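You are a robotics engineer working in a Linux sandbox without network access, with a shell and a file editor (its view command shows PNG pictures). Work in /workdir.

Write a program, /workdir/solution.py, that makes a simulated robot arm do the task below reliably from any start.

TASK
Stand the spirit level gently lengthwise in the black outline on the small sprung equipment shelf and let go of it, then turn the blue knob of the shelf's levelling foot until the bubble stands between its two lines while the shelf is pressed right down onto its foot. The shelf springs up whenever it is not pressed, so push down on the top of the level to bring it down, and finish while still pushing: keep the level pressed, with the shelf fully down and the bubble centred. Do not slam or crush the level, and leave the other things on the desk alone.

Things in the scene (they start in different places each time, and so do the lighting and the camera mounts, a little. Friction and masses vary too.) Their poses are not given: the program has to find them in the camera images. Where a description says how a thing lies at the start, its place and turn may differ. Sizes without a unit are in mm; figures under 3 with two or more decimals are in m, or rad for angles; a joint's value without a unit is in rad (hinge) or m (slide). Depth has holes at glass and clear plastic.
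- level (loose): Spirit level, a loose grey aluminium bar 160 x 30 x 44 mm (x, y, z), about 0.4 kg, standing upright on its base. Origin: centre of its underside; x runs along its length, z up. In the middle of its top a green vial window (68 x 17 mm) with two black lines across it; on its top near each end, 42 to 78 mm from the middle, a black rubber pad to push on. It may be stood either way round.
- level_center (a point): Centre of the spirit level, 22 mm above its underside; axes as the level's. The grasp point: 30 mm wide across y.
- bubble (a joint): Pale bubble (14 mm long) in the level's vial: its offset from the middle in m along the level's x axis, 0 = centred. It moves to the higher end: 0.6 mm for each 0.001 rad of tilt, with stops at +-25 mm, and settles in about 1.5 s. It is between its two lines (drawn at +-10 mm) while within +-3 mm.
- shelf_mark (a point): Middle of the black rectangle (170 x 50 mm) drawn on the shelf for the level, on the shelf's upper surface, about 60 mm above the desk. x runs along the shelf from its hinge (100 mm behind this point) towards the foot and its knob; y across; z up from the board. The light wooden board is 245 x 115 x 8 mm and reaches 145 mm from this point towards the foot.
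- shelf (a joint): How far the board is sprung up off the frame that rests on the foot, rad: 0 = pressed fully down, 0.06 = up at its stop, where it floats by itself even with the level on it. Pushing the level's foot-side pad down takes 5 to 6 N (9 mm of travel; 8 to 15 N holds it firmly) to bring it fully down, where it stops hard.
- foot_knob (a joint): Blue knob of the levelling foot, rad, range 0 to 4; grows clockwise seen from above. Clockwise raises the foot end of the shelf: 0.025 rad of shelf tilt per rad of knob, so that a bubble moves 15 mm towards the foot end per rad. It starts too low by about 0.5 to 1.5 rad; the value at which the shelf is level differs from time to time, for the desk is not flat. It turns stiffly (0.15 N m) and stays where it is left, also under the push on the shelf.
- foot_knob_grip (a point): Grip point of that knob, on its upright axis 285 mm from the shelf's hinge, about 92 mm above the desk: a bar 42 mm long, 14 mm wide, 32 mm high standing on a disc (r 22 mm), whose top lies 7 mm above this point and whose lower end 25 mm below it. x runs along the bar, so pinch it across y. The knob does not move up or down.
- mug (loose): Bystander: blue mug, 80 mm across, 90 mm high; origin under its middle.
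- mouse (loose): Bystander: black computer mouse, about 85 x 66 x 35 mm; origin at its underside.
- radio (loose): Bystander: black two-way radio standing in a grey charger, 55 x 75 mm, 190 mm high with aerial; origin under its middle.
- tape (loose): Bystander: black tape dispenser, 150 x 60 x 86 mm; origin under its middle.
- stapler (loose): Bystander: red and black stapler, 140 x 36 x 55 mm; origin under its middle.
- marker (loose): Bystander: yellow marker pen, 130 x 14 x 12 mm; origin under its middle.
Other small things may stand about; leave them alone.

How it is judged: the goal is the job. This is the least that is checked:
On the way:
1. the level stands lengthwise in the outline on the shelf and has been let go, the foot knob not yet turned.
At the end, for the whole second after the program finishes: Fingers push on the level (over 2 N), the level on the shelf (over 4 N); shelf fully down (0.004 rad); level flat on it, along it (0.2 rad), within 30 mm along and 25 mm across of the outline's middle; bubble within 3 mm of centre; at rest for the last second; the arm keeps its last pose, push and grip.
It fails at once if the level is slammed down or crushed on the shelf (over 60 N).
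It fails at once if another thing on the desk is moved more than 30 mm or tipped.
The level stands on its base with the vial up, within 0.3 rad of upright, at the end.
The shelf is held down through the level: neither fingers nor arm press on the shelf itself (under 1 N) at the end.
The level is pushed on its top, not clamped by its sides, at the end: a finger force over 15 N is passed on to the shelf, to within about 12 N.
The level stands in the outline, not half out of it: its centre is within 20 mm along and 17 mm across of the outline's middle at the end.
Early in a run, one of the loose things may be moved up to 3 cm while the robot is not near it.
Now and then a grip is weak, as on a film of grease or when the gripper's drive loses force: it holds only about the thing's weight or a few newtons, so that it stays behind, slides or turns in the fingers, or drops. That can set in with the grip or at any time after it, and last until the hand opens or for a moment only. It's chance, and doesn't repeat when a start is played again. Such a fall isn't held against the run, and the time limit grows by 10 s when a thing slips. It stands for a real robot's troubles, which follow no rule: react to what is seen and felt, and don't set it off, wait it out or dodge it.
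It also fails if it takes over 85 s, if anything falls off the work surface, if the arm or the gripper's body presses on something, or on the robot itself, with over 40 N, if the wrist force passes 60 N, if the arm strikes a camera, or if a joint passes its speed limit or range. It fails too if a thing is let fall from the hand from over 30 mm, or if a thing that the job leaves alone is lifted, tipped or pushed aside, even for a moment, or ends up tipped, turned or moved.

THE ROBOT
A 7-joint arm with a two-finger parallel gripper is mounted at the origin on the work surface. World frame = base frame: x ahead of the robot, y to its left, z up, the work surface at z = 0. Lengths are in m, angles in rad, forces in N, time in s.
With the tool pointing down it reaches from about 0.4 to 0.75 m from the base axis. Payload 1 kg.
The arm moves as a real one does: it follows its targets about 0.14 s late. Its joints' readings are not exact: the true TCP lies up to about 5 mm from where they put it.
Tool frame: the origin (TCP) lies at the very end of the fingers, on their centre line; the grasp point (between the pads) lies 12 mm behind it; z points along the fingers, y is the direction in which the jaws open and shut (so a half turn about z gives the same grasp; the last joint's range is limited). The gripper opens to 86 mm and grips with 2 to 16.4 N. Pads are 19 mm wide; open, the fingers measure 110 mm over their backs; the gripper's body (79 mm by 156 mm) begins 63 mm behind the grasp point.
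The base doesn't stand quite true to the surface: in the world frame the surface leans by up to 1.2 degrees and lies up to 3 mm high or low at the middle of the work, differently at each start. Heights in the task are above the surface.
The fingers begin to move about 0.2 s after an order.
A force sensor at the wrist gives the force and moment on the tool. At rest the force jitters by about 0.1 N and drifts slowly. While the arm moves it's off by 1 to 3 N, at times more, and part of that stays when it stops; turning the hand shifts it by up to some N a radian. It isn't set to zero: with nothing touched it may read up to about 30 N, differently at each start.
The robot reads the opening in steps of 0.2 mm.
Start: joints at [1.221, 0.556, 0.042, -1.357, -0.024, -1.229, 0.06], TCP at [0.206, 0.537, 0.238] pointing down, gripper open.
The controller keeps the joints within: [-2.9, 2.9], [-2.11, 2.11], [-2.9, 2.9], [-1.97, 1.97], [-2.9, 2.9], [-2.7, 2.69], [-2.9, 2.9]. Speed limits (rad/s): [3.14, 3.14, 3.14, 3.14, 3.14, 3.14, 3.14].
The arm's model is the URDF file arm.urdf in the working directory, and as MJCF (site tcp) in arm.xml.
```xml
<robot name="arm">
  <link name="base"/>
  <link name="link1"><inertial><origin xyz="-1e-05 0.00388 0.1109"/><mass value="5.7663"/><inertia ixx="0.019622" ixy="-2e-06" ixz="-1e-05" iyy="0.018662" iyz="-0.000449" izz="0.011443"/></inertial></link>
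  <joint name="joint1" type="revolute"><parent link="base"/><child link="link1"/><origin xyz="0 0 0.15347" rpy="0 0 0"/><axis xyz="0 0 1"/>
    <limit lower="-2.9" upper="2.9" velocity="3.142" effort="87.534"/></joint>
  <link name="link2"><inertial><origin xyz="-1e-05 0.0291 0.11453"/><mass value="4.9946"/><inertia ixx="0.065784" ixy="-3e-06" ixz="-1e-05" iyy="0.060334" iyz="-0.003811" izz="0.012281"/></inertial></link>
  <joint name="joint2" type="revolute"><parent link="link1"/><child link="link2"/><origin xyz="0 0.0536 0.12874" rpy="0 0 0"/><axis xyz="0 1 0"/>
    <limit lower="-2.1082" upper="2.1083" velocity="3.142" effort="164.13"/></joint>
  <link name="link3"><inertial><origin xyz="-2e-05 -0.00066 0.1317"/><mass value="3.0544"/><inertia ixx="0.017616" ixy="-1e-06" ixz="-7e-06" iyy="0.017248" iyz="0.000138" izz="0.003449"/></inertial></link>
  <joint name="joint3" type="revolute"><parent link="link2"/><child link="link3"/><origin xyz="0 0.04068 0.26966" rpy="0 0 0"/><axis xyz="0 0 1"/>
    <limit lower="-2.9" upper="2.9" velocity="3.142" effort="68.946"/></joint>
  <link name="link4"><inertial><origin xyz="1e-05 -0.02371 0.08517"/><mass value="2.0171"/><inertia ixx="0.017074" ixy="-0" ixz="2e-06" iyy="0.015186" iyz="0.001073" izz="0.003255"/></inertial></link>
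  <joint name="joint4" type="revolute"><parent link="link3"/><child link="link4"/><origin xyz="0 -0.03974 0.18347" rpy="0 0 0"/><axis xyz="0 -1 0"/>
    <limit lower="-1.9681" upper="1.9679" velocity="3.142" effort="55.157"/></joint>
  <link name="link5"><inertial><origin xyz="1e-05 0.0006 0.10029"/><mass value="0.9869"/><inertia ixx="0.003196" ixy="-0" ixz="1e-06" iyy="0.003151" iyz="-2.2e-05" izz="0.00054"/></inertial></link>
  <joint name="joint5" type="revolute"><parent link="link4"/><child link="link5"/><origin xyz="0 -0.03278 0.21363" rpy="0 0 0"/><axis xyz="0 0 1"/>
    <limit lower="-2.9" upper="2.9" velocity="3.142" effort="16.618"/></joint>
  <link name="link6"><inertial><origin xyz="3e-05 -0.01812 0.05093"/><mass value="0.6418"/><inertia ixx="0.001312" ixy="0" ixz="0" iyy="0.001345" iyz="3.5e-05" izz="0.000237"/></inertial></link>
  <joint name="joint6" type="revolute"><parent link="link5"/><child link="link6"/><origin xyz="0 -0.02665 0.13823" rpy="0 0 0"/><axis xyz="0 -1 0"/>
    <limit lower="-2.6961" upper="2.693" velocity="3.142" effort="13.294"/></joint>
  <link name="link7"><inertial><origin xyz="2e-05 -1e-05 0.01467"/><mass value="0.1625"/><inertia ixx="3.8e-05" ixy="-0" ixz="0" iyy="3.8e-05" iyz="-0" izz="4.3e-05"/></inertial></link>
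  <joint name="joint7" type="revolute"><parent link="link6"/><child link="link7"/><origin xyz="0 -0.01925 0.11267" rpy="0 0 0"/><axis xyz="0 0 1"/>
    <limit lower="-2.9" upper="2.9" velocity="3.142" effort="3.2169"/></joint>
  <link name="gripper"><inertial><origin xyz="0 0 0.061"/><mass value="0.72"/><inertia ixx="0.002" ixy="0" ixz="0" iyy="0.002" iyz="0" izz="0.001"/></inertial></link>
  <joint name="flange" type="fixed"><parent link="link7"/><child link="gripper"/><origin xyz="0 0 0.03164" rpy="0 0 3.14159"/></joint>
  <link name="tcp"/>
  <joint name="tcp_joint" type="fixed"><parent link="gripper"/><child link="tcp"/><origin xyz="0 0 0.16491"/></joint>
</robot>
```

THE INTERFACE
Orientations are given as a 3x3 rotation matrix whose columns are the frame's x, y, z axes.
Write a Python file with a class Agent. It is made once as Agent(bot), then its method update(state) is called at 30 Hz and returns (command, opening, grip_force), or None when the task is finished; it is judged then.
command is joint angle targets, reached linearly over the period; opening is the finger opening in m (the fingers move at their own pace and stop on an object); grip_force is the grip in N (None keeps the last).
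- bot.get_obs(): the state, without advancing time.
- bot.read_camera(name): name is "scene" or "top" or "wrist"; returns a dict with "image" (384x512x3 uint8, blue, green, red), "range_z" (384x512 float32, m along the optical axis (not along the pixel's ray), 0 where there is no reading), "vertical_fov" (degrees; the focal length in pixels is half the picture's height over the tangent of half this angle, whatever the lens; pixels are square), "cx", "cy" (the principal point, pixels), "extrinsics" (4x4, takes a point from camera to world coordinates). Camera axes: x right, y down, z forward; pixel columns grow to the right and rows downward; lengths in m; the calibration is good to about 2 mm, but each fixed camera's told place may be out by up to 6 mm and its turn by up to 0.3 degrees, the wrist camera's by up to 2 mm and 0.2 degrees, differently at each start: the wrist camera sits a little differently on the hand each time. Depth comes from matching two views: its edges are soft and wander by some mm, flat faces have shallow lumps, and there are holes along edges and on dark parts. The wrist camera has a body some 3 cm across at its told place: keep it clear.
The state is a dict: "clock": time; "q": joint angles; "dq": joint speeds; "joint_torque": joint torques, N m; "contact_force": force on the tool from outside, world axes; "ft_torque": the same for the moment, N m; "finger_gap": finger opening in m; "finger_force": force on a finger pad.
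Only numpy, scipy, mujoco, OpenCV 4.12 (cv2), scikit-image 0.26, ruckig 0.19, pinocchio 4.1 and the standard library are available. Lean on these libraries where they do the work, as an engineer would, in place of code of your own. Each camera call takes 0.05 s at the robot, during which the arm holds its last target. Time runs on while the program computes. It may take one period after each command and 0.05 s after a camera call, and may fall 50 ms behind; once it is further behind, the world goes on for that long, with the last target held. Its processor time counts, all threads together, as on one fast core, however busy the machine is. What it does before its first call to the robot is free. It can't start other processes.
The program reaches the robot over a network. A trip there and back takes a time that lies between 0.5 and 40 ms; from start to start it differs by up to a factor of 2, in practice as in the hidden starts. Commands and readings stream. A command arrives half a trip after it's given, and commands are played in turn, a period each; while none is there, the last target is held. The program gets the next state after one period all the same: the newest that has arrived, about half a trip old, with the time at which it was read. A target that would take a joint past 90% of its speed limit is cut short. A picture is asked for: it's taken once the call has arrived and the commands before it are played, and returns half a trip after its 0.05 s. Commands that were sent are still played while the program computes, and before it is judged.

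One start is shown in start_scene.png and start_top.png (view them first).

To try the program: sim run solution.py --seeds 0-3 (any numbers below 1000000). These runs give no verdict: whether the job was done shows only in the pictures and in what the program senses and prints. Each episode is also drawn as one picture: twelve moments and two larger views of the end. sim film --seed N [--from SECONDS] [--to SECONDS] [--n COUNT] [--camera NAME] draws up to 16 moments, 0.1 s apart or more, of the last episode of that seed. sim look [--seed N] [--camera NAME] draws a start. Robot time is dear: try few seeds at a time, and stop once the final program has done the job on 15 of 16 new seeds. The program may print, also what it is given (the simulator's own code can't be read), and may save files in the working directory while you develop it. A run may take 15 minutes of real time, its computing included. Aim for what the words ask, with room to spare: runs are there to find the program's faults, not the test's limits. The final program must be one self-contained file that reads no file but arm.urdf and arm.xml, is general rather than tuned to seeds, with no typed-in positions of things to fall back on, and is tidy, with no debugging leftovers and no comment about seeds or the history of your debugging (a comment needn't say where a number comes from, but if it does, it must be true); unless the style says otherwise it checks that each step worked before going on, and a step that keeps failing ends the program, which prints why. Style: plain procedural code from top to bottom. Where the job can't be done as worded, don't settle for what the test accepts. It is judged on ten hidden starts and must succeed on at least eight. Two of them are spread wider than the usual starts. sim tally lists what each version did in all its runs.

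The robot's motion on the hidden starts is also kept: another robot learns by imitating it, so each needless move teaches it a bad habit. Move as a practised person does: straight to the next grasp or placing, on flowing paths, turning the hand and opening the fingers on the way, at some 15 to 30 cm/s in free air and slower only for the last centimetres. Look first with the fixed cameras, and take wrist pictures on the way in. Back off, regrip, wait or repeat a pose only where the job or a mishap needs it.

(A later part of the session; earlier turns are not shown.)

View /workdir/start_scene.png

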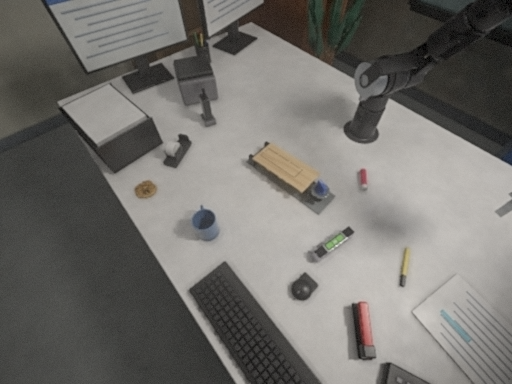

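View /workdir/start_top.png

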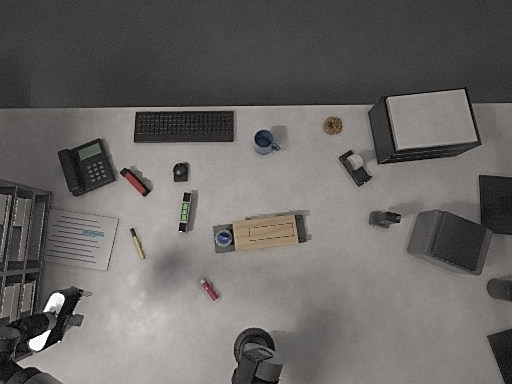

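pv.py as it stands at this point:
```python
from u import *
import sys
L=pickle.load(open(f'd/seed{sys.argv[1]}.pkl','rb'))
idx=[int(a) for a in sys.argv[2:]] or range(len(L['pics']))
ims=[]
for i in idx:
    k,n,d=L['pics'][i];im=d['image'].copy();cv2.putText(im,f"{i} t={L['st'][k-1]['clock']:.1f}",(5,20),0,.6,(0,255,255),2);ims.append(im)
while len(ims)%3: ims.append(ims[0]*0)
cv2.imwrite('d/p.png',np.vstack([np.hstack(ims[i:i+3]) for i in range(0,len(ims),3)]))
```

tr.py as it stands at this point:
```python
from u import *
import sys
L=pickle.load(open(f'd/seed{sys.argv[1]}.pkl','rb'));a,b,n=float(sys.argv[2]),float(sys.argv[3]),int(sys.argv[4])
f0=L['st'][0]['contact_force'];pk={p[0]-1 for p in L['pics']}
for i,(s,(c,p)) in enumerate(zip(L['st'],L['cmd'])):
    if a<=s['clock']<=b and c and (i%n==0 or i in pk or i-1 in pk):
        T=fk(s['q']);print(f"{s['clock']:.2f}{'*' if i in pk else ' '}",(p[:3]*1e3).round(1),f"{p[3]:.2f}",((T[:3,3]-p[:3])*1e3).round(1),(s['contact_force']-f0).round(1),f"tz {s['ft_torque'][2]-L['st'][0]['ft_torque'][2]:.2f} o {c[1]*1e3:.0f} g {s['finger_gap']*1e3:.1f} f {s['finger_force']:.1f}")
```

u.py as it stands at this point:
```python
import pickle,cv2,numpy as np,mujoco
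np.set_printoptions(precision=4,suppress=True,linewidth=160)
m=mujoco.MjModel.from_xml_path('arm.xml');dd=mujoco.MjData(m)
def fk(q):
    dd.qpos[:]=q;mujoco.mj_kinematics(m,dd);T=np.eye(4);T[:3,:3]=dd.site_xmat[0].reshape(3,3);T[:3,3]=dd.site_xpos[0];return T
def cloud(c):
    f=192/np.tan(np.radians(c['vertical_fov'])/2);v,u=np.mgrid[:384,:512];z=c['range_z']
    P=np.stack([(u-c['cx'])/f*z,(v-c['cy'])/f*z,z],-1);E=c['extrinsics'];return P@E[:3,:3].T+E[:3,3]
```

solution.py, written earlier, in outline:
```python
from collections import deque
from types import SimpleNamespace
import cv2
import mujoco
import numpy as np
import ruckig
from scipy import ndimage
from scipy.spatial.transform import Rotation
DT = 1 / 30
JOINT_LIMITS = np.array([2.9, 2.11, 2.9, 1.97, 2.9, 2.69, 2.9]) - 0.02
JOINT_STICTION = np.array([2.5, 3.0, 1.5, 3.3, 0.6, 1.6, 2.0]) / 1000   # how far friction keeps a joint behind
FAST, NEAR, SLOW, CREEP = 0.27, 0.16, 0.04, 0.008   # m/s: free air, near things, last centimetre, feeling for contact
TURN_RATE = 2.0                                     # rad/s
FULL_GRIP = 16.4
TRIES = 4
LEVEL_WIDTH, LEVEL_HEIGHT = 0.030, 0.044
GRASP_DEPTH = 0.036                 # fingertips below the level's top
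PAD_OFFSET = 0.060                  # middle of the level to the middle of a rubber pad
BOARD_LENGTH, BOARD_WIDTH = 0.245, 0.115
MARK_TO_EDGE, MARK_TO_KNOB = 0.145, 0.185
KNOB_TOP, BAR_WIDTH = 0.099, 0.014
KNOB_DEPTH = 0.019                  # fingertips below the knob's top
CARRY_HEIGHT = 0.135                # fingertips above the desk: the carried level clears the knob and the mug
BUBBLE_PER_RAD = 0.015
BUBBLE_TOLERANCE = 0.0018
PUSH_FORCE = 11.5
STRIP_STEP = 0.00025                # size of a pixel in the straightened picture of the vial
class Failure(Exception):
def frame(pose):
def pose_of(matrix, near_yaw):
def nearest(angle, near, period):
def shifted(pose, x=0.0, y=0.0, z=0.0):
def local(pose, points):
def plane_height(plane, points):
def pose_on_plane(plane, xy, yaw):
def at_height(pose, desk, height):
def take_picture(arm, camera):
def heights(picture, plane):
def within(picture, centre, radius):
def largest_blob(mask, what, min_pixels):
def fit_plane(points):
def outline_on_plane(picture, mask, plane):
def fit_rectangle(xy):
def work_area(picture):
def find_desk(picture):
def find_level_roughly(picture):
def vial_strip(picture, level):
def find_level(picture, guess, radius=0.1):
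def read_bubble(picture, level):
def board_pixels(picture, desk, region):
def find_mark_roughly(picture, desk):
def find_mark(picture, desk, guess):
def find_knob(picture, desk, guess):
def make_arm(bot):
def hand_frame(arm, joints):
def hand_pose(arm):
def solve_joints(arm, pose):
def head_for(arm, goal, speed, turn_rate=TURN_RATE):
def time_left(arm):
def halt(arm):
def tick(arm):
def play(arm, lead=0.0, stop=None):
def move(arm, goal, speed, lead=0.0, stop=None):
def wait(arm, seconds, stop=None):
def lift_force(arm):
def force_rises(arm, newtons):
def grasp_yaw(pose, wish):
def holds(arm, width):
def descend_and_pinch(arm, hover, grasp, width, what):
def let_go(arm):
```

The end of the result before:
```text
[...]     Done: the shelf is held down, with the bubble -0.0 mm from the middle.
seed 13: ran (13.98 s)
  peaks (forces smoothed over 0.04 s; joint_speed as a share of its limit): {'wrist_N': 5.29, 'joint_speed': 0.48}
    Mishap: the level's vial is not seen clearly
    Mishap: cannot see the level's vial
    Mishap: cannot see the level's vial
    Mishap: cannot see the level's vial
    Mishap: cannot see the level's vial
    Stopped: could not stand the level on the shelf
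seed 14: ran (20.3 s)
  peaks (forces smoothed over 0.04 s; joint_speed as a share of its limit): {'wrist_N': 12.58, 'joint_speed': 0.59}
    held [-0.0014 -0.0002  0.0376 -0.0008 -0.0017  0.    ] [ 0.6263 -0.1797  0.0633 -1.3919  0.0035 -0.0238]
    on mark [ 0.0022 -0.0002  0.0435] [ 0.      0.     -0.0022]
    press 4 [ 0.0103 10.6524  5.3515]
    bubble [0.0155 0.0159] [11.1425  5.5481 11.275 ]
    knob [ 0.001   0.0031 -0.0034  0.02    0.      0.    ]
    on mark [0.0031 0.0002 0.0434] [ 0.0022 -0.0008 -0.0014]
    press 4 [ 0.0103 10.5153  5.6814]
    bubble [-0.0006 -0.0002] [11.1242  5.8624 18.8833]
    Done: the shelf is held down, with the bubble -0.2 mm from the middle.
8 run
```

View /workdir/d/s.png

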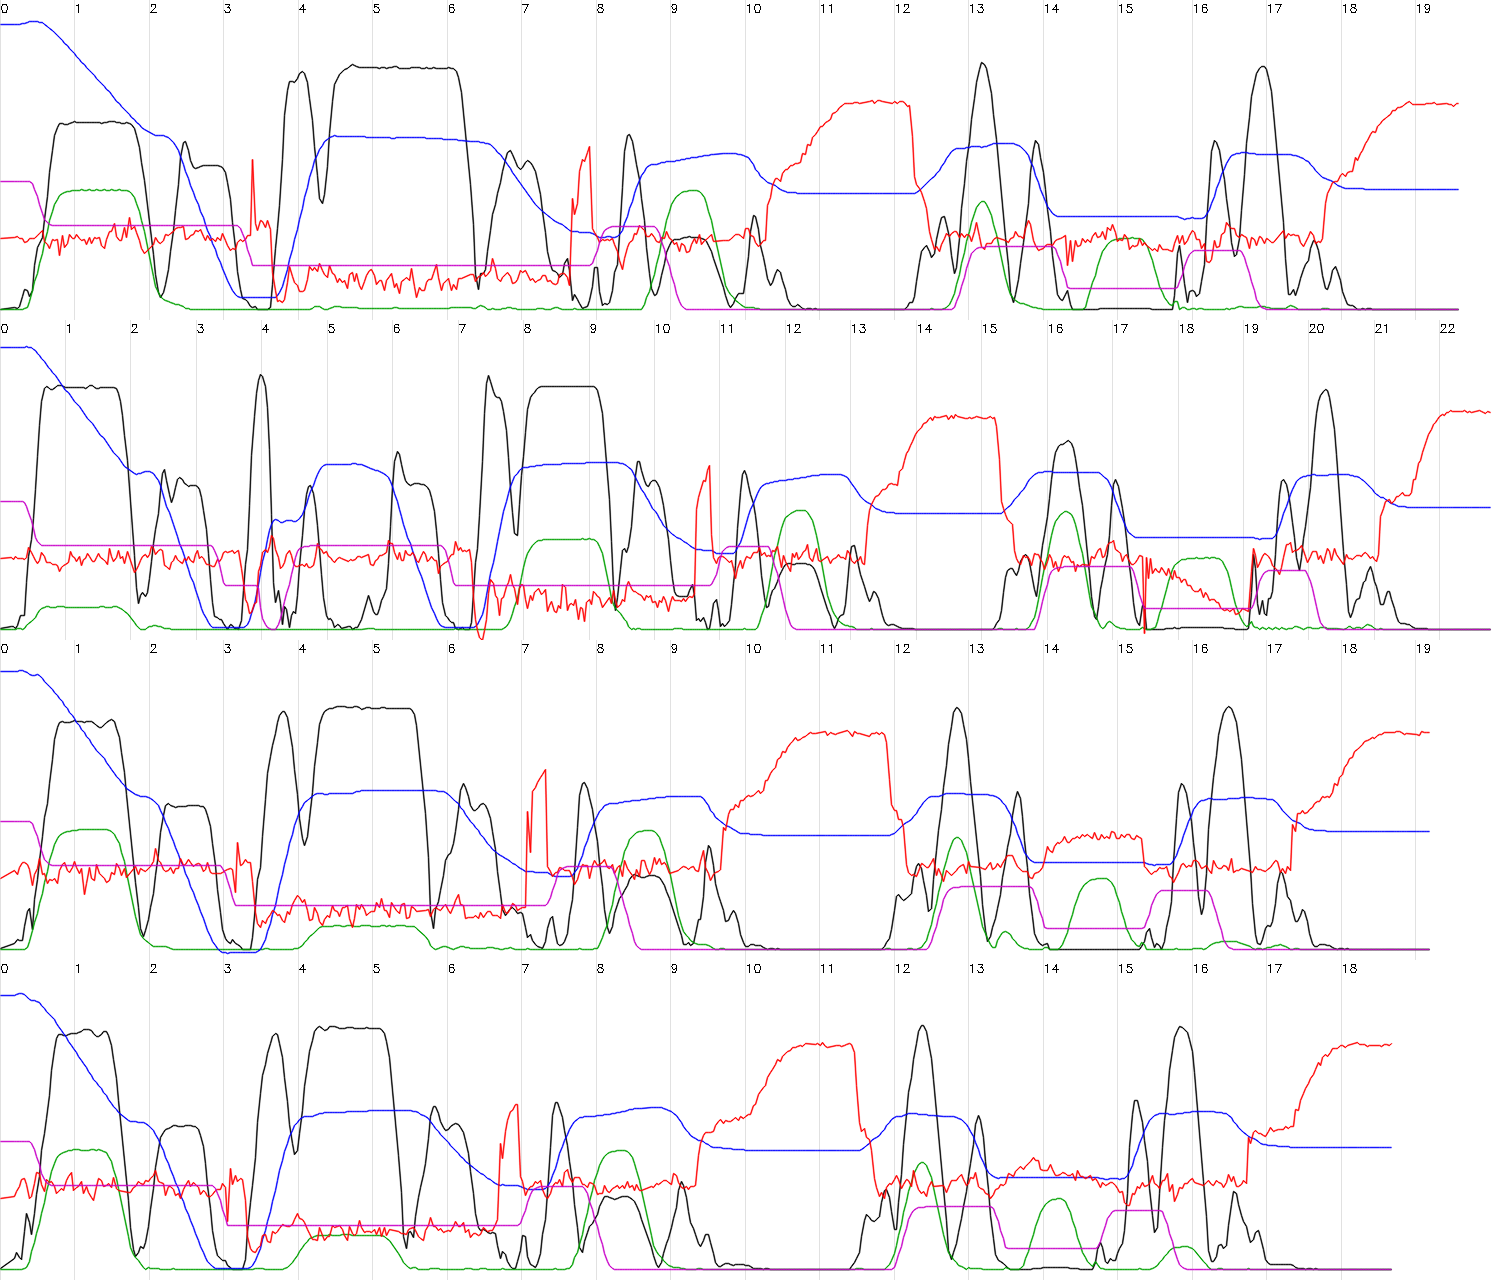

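```bash
cd /workdir; python3 pv.py 13 1 2 3 4 5 6 7 8 9; python3 tr.py 13 0 14 15
```

View /workdir/d/p.png

```text
0.00* [204.8 537.2 238.2] 1.20 [-0.  0.  0.] [0. 0. 0.] tz 0.00 o 56 g 85.5 f 0.0
0.19  [205.  537.1 238.1] 1.20 [-0.3  0.3  0.2] [ 0.3  0.1 -0. ] tz 0.01 o 56 g 85.5 f 0.0
0.66  [267.5 494.8 210.7] 0.62 [-42.   31.   20.5] [-0.7  0.8 -0.4] tz -0.19 o 56 g 57.1 f 0.0
1.16  [372.6 423.7 164.5] -0.36 [-43.2  33.   22.8] [0.5 0.1 0.4] tz -0.66 o 56 g 56.0 f 0.0
1.52* [422.7 389.8 142.4] -0.83 [-19.4  15.3  11.3] [ 1.6 -0.1  0.2] tz -0.35 o 56 g 56.0 f 0.0
1.66  [423.3 389.1 142.1] -0.84 [-4.1  5.2  5. ] [ 1.9  0.1 -0.4] tz -0.24 o 56 g 56.0 f 0.0
1.76  [422.2 384.6 141.4] -0.84 [0.2 7.6 4. ] [1.  0.1 0.4] tz -0.19 o 56 g 56.0 f 0.0
2.26  [412.3 358.4  83.9] -0.85 [ 2.4  0.5 33.7] [ 1.2 -1.4  0.7] tz -0.16 o 56 g 56.0 f 0.0
2.76  [411.8 358.8  13.6] -0.85 [ 2.3 -0.4 24.8] [1.1 0.6 0.1] tz -0.16 o 0 g 56.0 f 0.0
3.26  [411.7 358.8  14.7] -0.85 [-0.7 -0.3 -3.4] [1.2 0.3 2.1] tz -0.17 o 0 g 29.9 f 16.4
3.76  [411.8 358.8 120.2] -0.85 [ -3.2  -1.3 -53.9] [ 0.2  1.6 -3.8] tz -0.17 o 0 g 29.9 f 16.3
4.26  [436.6 278.4 143.2] -1.06 [-15.9  50.2   0.9] [ 0.1  0.6 -3.6] tz -0.08 o 0 g 29.9 f 16.4
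4.76  [476.5 149.4 142. ] -1.40 [-16.6  51.1   1.4] [ 0.7  0.7 -3.7] tz 0.27 o 0 g 29.9 f 16.4
5.26* [509.7  42.2 141.1] -1.68 [-11.2  30.3   2.4] [ 1.4  0.3 -3.2] tz 0.66 o 0 g 29.9 f 16.4
5.38  [510.3  40.4 141.1] -1.68 [-4.9  7.6  2. ] [ 1.8 -2.  -2.9] tz 0.73 o 0 g 29.9 f 16.4
5.75* [510.7  38.8 141.1] -1.69 [ 0.  -1.8 -0.2] [ 1.4  0.3 -3.7] tz 0.77 o 56 g 29.9 f 16.4
5.88  [510.7  38.8 141.1] -1.69 [ 0.4 -2.6 -0.3] [ 1.4  0.1 -3. ] tz 0.78 o 56 g 29.9 f 16.4
5.95  [510.7  38.8 141.1] -1.69 [ 0.5 -2.4 -0.4] [ 1.   0.4 -3. ] tz 0.79 o 56 g 29.9 f 16.4
6.45* [510.7  38.8 141.1] -1.69 [ 1.9 -2.   0.3] [ 1.4 -0.   0. ] tz 0.77 o 56 g 55.8 f 0.0
6.75  [510.6  38.9 141.3] -1.69 [ 2.  -1.9 -0.3] [ 1.1  0.1 -0. ] tz 0.78 o 56 g 56.0 f 0.0
7.12* [500.7  48.4 167. ] -1.89 [  7.9  -7.5 -17.4] [ 1.4 -0.2 -0.2] tz 0.87 o 56 g 56.0 f 0.0
7.24  [500.4  48.7 167.8] -1.89 [ 4.  -3.  -7.3] [0.9 0.9 1.1] tz 0.94 o 56 g 56.0 f 0.0
7.31  [500.2  48.9 168.2] -1.90 [ 3.3 -1.5 -4.6] [1.6 0.5 0.5] tz 0.97 o 56 g 56.0 f 0.0
7.58* [500.2  48.9 168.2] -1.90 [ 1.2 -0.6  0.5] [ 1.3 -0.3 -0.1] tz 1.00 o 56 g 56.0 f 0.0
7.70  [500.2  48.9 168.2] -1.90 [1.3 0.1 1.6] [ 1.6 -0.  -0.1] tz 1.01 o 56 g 56.0 f 0.0
7.90  [500.2  48.9 168.2] -1.90 [1.5 0.4 2.4] [ 1.4  0.1 -0. ] tz 1.00 o 56 g 56.0 f 0.0
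8.27* [500.2  48.9 168.2] -1.90 [1.5 0.6 2.6] [ 1.4 -0.1  0.2] tz 1.00 o 56 g 56.0 f 0.0
8.57  [500.2  48.6 168.2] -1.89 [1.6 1.2 2.6] [ 1.5 -0.   0.1] tz 0.98 o 56 g 56.0 f 0.0
8.67  [499.7  45.  167.9] -1.87 [2.1 4.9 2.9] [ 1.7 -0.1 -0. ] tz 0.99 o 56 g 56.0 f 0.0
8.87* [497.8  32.3 166.8] -1.76 [ 3.4 13.8  3.7] [0.8 0.1 0.2] tz 0.96 o 56 g 56.0 f 0.0
8.99  [497.7  31.5 166.8] -1.76 [1.8 6.2 2.7] [ 0.6 -0.7 -0.1] tz 0.90 o 56 g 56.0 f 0.0
9.26  [497.6  31.1 166.7] -1.75 [-0.  -0.5  1.3] [ 1.4 -0.1 -0.2] tz 0.84 o 56 g 56.0 f 0.0
9.32* [497.6  31.1 166.7] -1.75 [-0.3 -0.6  1.1] [ 1.2  0.1 -0.4] tz 0.85 o 56 g 56.0 f 0.0
9.45  [497.6  31.1 166.7] -1.75 [-0.5 -1.5  0.9] [1.2 0.2 0.1] tz 0.85 o 56 g 56.0 f 0.0
9.85  [497.6  31.1 166.7] -1.75 [-0.7 -2.   0.7] [1.5 0.  0.2] tz 0.84 o 56 g 56.0 f 0.0
10.02* [497.6  31.1 166.7] -1.75 [-0.8 -2.   0.6] [1.6 0.2 0.1] tz 0.84 o 56 g 56.0 f 0.0
10.32  [497.6  31.1 166.8] -1.75 [-0.8 -2.   0.6] [1.6 0.1 0.1] tz 0.84 o 56 g 56.0 f 0.0
10.53* [498.8  31.1 167.5] -1.72 [-1.9 -2.  -0.1] [ 1.3 -0.   0.4] tz 0.83 o 56 g 56.0 f 0.0
10.65  [498.9  31.1 167.6] -1.72 [-2.1 -2.   0.3] [ 1.  0. -0.] tz 0.82 o 56 g 56.0 f 0.0
10.72  [498.9  31.1 167.6] -1.72 [-0.6 -1.8  1.3] [ 1.8  0.3 -0.1] tz 0.81 o 56 g 56.0 f 0.0
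10.95* [498.9  31.1 167.6] -1.72 [ 1.2 -1.6  2.6] [1.5 0.3 0.4] tz 0.80 o 56 g 56.0 f 0.0
11.08  [498.9  31.1 167.6] -1.72 [ 1.  -1.7  1.4] [1.1 0.5 0.1] tz 0.81 o 56 g 56.0 f 0.0
11.32  [498.9  31.1 167.6] -1.72 [ 1.2 -1.9  0.8] [1.3 0.2 0.1] tz 0.80 o 56 g 56.0 f 0.0
11.65* [498.9  31.1 167.6] -1.72 [ 1.1 -1.9  0.6] [ 1.   0.1 -0.2] tz 0.80 o 56 g 56.0 f 0.0
11.95  [498.9  31.1 167.6] -1.72 [ 1.  -2.5  0.6] [ 1.5 -0.1  0.1] tz 0.81 o 56 g 56.0 f 0.0
12.08  [499.   32.2 168.1] -1.72 [ 0.9 -3.6  0.2] [ 1.4 -0.3 -0.1] tz 0.80 o 56 g 56.0 f 0.0
12.15* [499.1  32.7 168.3] -1.72 [ 0.9 -4.1 -0.1] [ 1.1  0.  -0.2] tz 0.81 o 56 g 56.0 f 0.0
12.28  [499.1  32.8 168.4] -1.72 [ 1.1 -3.   0.3] [ 1.4 -0.   0. ] tz 0.79 o 56 g 56.0 f 0.0
```

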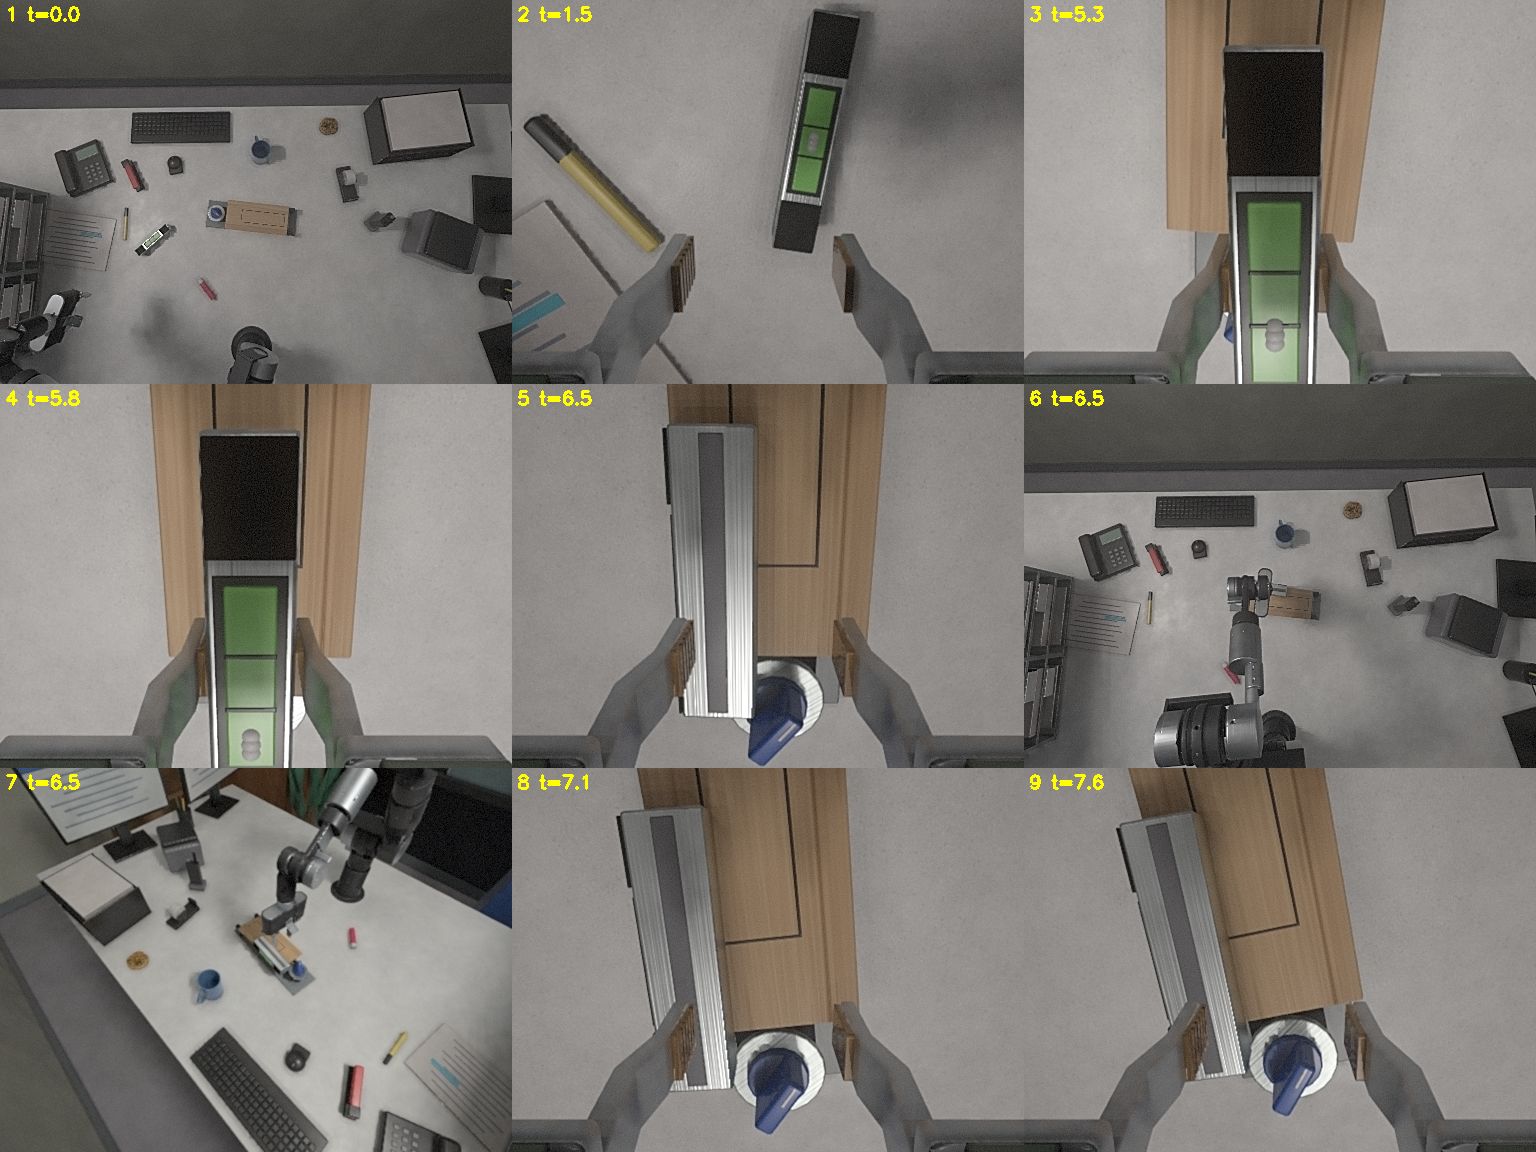

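```bash
cd /workdir; cat > t4.py <<'E'
from u import *
import solution as S
from types import SimpleNamespace as N
rows=[]
for sd,i in((13,3),(13,4),(13,2),(8,-1),(13,1),(11,4)):
    d=pickle.load(open(f'd/seed{sd}.pkl','rb'))['pics'][i][2];p=S.take_picture(N(bot=N(read_camera=lambda n:d)),0)
    g=cv2.applyColorMap((p.green*1500).clip(0,255).astype('u1'),cv2.COLORMAP_TURBO)
    if i==1:g=cv2.resize(g[200:296,100:228],None,fx=4,fy=4,interpolation=0);print(p.green[225:255,135:170].max())
    rows.append(g)
    if sd==13 and i in(3,4):print(d['image'][200:384:12,235].tolist(),p.green[200:384:12,235])
cv2.imwrite('d/p.png',np.vstack([np.hstack(rows[:3]),np.hstack(rows[3:])]))
E
python3 t4.py
```

View /workdir/d/p.png

```text
[[43, 56, 50], [58, 104, 75], [69, 114, 86], [76, 120, 92], [75, 118, 91], [84, 123, 99], [56, 69, 63], [102, 136, 115], [107, 138, 119], [120, 149, 132], [142, 169, 153], [162, 190, 174], [172, 200, 184], [175, 203, 188], [168, 198, 182], [163, 193, 175]] [0.037  0.109  0.0949 0.0909 0.0863 0.0729 0.0355 0.0568 0.0499 0.0398 0.0309 0.029  0.0275 0.0256 0.0282 0.0313]
[[43, 56, 50], [58, 102, 74], [61, 104, 77], [64, 107, 80], [71, 113, 87], [71, 111, 86], [47, 59, 53], [82, 118, 95], [90, 123, 102], [110, 144, 123], [127, 159, 140], [149, 183, 162], [160, 194, 174], [158, 190, 171], [155, 189, 169], [159, 192, 172]] [0.0414 0.1089 0.1    0.1007 0.0922 0.0868 0.0409 0.0744 0.0638 0.0525 0.0446 0.0409 0.0367 0.0351 0.039  0.0358]
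0.035460994
```

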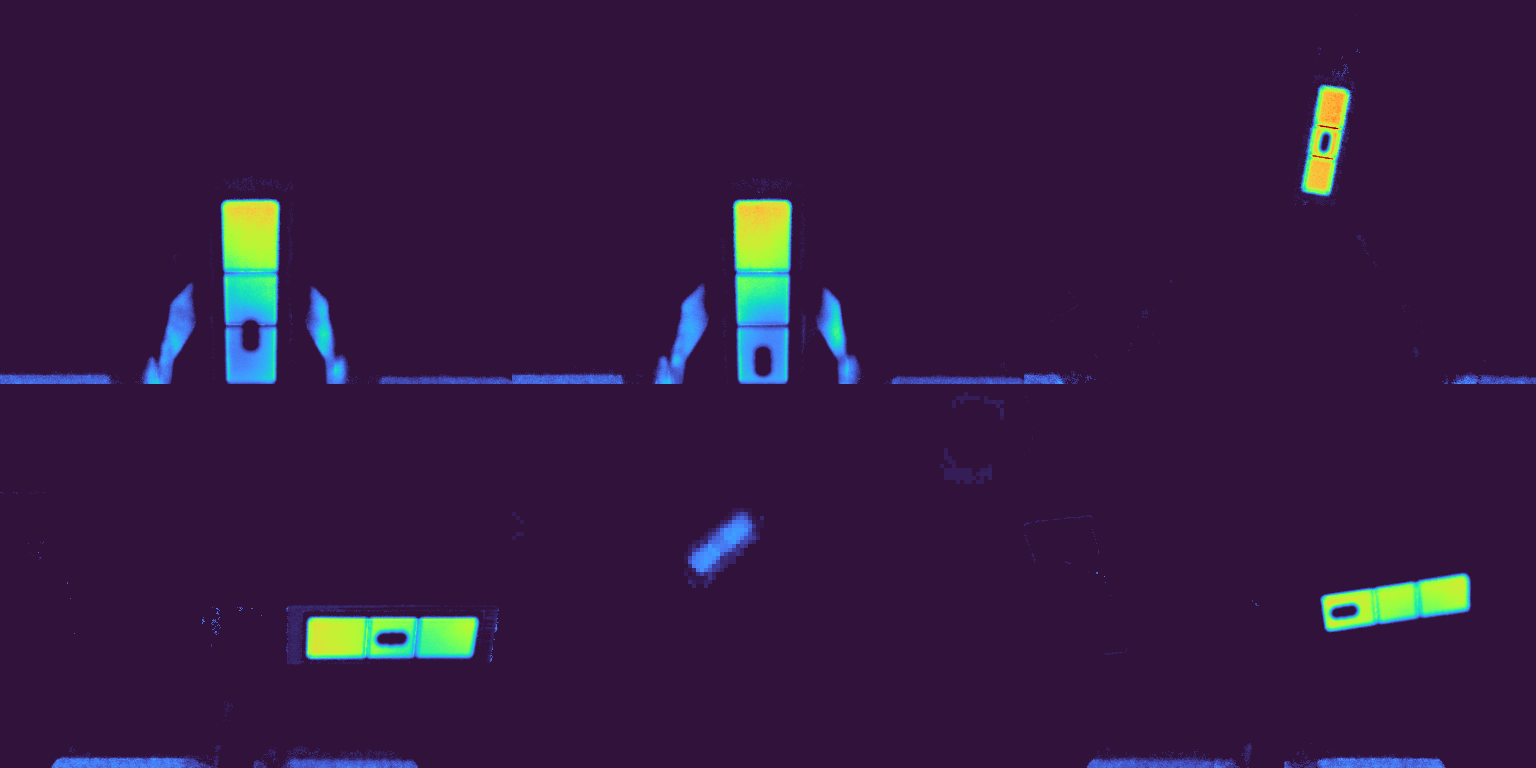

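```bash
cd /workdir; python3 tr.py 8 2.7 4.2 1; python3 tr.py 8 16.2 18.2 3
```

```text
2.72  [575.8 396.3  49.3] 0.66 [ 1.4 -1.3 28.2] [-0.8  1.6 -0.1] tz -0.01 o 56 g 56.0 f 0.0
2.75  [575.8 396.3  44. ] 0.66 [ 1.  -1.6 27.9] [-1.4  0.9 -0.3] tz -0.00 o 56 g 56.0 f 0.0
2.78  [575.8 396.3  38.7] 0.66 [ 0.7 -1.9 27.7] [-0.4  0.4 -0.4] tz -0.01 o 56 g 56.0 f 0.0
2.82  [575.7 396.3  33.3] 0.66 [ 0.6 -2.2 27.5] [ 0.4  0.1 -0. ] tz -0.01 o 56 g 56.0 f 0.0
2.85  [575.7 396.3  28. ] 0.66 [ 0.6 -2.4 27.4] [-0.7 -0.2 -0.2] tz -0.01 o 56 g 56.0 f 0.0
2.88  [575.6 396.2  22.8] 0.66 [ 0.6 -2.5 27.3] [-0.5  0.4  0.2] tz -0.01 o 56 g 56.0 f 0.0
2.92  [575.6 396.2  17.9] 0.66 [ 0.5 -2.5 26.9] [-0.2  0.7 -0.2] tz -0.01 o 56 g 56.0 f 0.0
2.95  [575.6 396.2  13.5] 0.66 [ 0.4 -2.4 25.9] [ 0.   0.4 -0.4] tz -0.01 o 56 g 56.0 f 0.0
2.98  [575.5 396.2   9.9] 0.66 [ 0.3 -2.4 24.1] [-0.5  0.6  0.3] tz -0.00 o 56 g 56.0 f 0.0
3.02  [575.5 396.2   7.3] 0.66 [ 0.2 -2.5 21.4] [-1.2 -0.   0.6] tz -0.01 o 0 g 56.0 f 0.0
3.05  [575.5 396.2   5.7] 0.66 [ 0.  -2.7 17.7] [-1.5 -0.2 -0. ] tz -0.01 o 0 g 56.0 f 0.0
3.08  [575.5 396.2   4.8] 0.66 [-0.2 -2.9 13.5] [-0.5 -0.8  0.1] tz -0.01 o 0 g 56.0 f 0.0
3.12  [575.5 396.2   4.4] 0.66 [-0.4 -3.2  9.2] [-0.4 -0.4 -0. ] tz -0.00 o 0 g 56.0 f 0.0
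3.15  [575.5 396.2   4.4] 0.66 [-0.8 -3.4  5.1] [-0.5  0.9 -0.5] tz -0.01 o 0 g 56.0 f 0.0
3.18  [575.5 396.2   4.4] 0.66 [-1.1 -3.6  1.9] [-0.5  0.8 -0.6] tz -0.01 o 0 g 56.0 f 0.0
3.22  [575.5 396.2   4.4] 0.66 [-1.3 -3.6 -0.5] [-0.6  0.6 -0.6] tz -0.01 o 0 g 56.0 f 0.0
3.25  [575.5 396.2   4.4] 0.66 [-1.2 -3.5 -1.9] [-0.4  0.4 -0.7] tz -0.01 o 0 g 55.8 f 0.0
3.28  [575.5 396.2   4.4] 0.66 [-1.  -3.3 -2.5] [-0.4  0.5 -0.7] tz 0.00 o 0 g 52.9 f 0.0
3.32  [575.5 396.2   4.4] 0.66 [-0.6 -3.1 -2.6] [-0.2  0.5 -0.1] tz -0.01 o 0 g 48.6 f 0.0
3.35  [575.5 396.2   4.4] 0.66 [-0.2 -3.  -2.4] [-0.1  0.7 -0.3] tz -0.01 o 0 g 43.5 f 0.0
3.38  [575.5 396.2   4.4] 0.66 [ 0.1 -2.9 -2.2] [-0.3  0.6 -0. ] tz -0.01 o 0 g 37.7 f 0.0
3.42  [575.5 396.2   4.4] 0.66 [-0.3 -2.2 -2.2] [-1.9  2.   0.4] tz 0.01 o 0 g 31.9 f 0.0
3.45  [575.5 396.2   4.4] 0.66 [-0.1 -2.4 -2.3] [-0.1  0.3  0.6] tz -0.01 o 0 g 29.9 f 16.3
3.48  [575.5 396.2   4.7] 0.66 [-0.1 -2.4 -2.5] [-0.5  0.9  0.4] tz 0.00 o 0 g 29.9 f 16.3
3.52  [575.5 396.2   5.4] 0.66 [-0.1 -2.5 -3.3] [-1.1  1.4  0.5] tz 0.01 o 0 g 29.9 f 16.4
3.55  [575.5 396.2   6.9] 0.66 [ 0.2 -2.8 -4.7] [-0.5  0.9  0.6] tz -0.00 o 0 g 29.9 f 16.3
3.58  [575.5 396.2   9.2] 0.66 [ 0.2 -2.8 -7.1] [-0.6  0.6  0.4] tz -0.01 o 0 g 29.9 f 16.3
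3.62  [575.5 396.2  12.6] 0.66 [  0.2  -2.8 -10.4] [-0.3  0.6  0.6] tz -0.00 o 0 g 29.9 f 16.4
3.65  [575.5 396.2  16.9] 0.66 [  0.2  -2.8 -14.8] [-0.4  0.8  0.6] tz -0.02 o 0 g 29.9 f 16.4
3.68  [575.5 396.2  22.3] 0.66 [  0.2  -2.9 -20.2] [ 0.4  1.5 -0.9] tz -0.01 o 0 g 29.9 f 16.4
3.72  [575.5 396.2  28.6] 0.66 [ -0.4  -3.2 -26.5] [ 1.1  1.4 -2.1] tz -0.00 o 0 g 29.9 f 16.4
3.75  [575.5 396.2  36. ] 0.66 [ -2.3  -4.3 -33.2] [ 0.2  0.5 -3.5] tz -0.00 o 0 g 29.9 f 16.4
3.78  [575.5 396.2  44. ] 0.66 [ -4.   -5.4 -39.5] [-0.7 -0.2 -3.8] tz -0.01 o 0 g 29.9 f 16.4
3.82  [575.5 396.2  52.7] 0.66 [ -4.4  -5.6 -44.5] [-0.4  0.  -4.6] tz -0.00 o 0 g 29.9 f 16.4
3.85  [575.5 396.2  61.6] 0.66 [ -3.8  -5.2 -47.8] [ 0.3 -0.5 -4.6] tz -0.01 o 0 g 29.9 f 16.4
3.88  [575.5 396.2  70.6] 0.66 [ -2.8  -4.4 -49.6] [ 0.4 -0.7 -3.8] tz -0.01 o 0 g 29.9 f 16.4
3.92  [575.5 396.2  79.6] 0.66 [ -1.7  -3.4 -50.2] [ 0.5  0.8 -3.7] tz -0.01 o 0 g 29.9 f 16.4
3.95  [575.5 396.2  88.4] 0.66 [ -0.6  -2.6 -50.2] [ 0.9  0.4 -1.1] tz 0.00 o 0 g 27.4 f 0.0
3.98  [575.5 396.2  88.4] 0.66 [  0.2  -1.8 -40.8] [-0.   1.  -0.6] tz 0.01 o 56 g 15.2 f 0.0
4.02  [575.5 396.2  88.4] 0.66 [  0.9  -1.2 -31.4] [-0.3  1.8  0.4] tz -0.01 o 56 g 7.6 f 0.0
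4.05  [575.5 396.2  88.4] 0.66 [  1.3  -0.9 -22.1] [-0.4  1.6  0.7] tz -0.01 o 56 g 3.7 f 0.0
4.08  [575.5 396.2  88.4] 0.66 [  1.6  -0.6 -13.4] [-0.8  1.2  0.5] tz -0.01 o 56 g 1.9 f 0.0
4.12  [575.5 396.2  88.4] 0.66 [ 2.7 -0.1 -5.7] [-0.5  0.2  1. ] tz -0.01 o 56 g 0.8 f 0.0
4.15  [575.5 396.2  88.4] 0.66 [ 3.8  0.4 -0.2] [-0.3  0.5  1.9] tz -0.00 o 56 g 0.4 f 0.0
4.18  [575.5 396.2  88.4] 0.66 [4.  0.4 2.7] [0.1 0.8 1.6] tz -0.01 o 56 g 0.4 f 0.0
16.27  [495.7  91.2 128.1] 1.13 [  7.6 -41.1   3.1] [0.  1.  0.2] tz -0.01 o 42 g 42.0 f 0.0
16.37  [493.5 106.7 127.9] 1.28 [  7.1 -35.7   3. ] [ 0.9  0.6 -0.3] tz -0.01 o 42 g 42.0 f 0.0
16.47  [492.2 115.9 127.7] 1.37 [  5.4 -25.6   3.4] [-0.2  1.6 -0.5] tz 0.01 o 42 g 42.0 f 0.0
16.53* [491.8 118.6 127.6] 1.39 [  3.8 -18.    3.3] [-0.6  0.6 -0.5] tz 0.02 o 42 g 42.0 f 0.0
16.65  [491.8 119.2 127.3] 1.40 [ 3.  -6.5  4.2] [ 0.2  0.7 -0.7] tz 0.01 o 42 g 42.0 f 0.0
16.75  [491.9 120.5 122.8] 1.38 [ 2.  -5.2  8.5] [-0.1 -0.2  0.4] tz 0.01 o 42 g 42.0 f 0.0
16.85  [492.1 121.8 110.5] 1.37 [ 1.2 -4.  18.4] [-0.2  0.   0. ] tz 0.01 o 42 g 42.0 f 0.0
16.95  [492.1 122.   95.3] 1.36 [ 3.7 -1.2 27.2] [1.2 0.7 1.3] tz 0.01 o 42 g 42.0 f 0.0
17.05  [492.  122.   83.2] 1.36 [ 1.  -0.3 24.7] [0.5 0.6 0.7] tz 0.00 o 0 g 42.0 f 0.0
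17.15  [492.  122.   78.9] 1.36 [-0.4 -0.2 13.8] [ 0.1  0.5 -0.3] tz 0.00 o 0 g 42.0 f 0.0
17.25  [492.  122.   78.6] 1.36 [-1.4 -0.5  3. ] [ 0.4  0.  -0.1] tz 0.01 o 0 g 42.0 f 0.0
17.35  [492.  122.   78.6] 1.36 [-1.9 -0.2 -1.2] [ 0.4  0.3 -0.3] tz 0.01 o 0 g 34.6 f 0.0
17.45  [492.  122.   78.6] 1.36 [-1.4  0.1 -1.5] [0.2 0.1 0.2] tz 0.01 o 0 g 17.9 f 0.0
17.55  [492.  122.   78.6] 1.36 [ 0.3 -0.1 -1.4] [ 3.  -1.1 -1.7] tz 0.13 o 0 g 14.0 f 16.4
17.65  [492.  122.   78.6] 1.31 [ 0.3 -0.1 -1.4] [ 2.8 -0.7 -0.8] tz 0.19 o 0 g 14.0 f 16.4
17.75  [492.  122.   78.6] 1.21 [ 0.4 -0.1 -1.4] [ 3.1 -0.3 -0.8] tz 0.19 o 0 g 14.0 f 16.4
17.85  [492.  122.   78.6] 1.09 [ 0.5 -0.1 -1.4] [ 3.6 -0.2 -0.8] tz 0.20 o 0 g 14.0 f 16.4
17.95  [492.  122.   78.6] 0.97 [ 0.7 -0.2 -1.4] [ 3.9 -1.5 -1.1] tz 0.19 o 0 g 14.0 f 16.4
18.05  [492.  122.   78.6] 0.85 [ 0.9 -0.3 -1.4] [ 4.6 -1.1 -2. ] tz 0.19 o 0 g 14.0 f 16.4
18.15  [492.  122.   78.6] 0.73 [ 1.1 -0.4 -1.4] [ 4.7 -1.4 -2.3] tz 0.19 o 0 g 14.0 f 16.4
```

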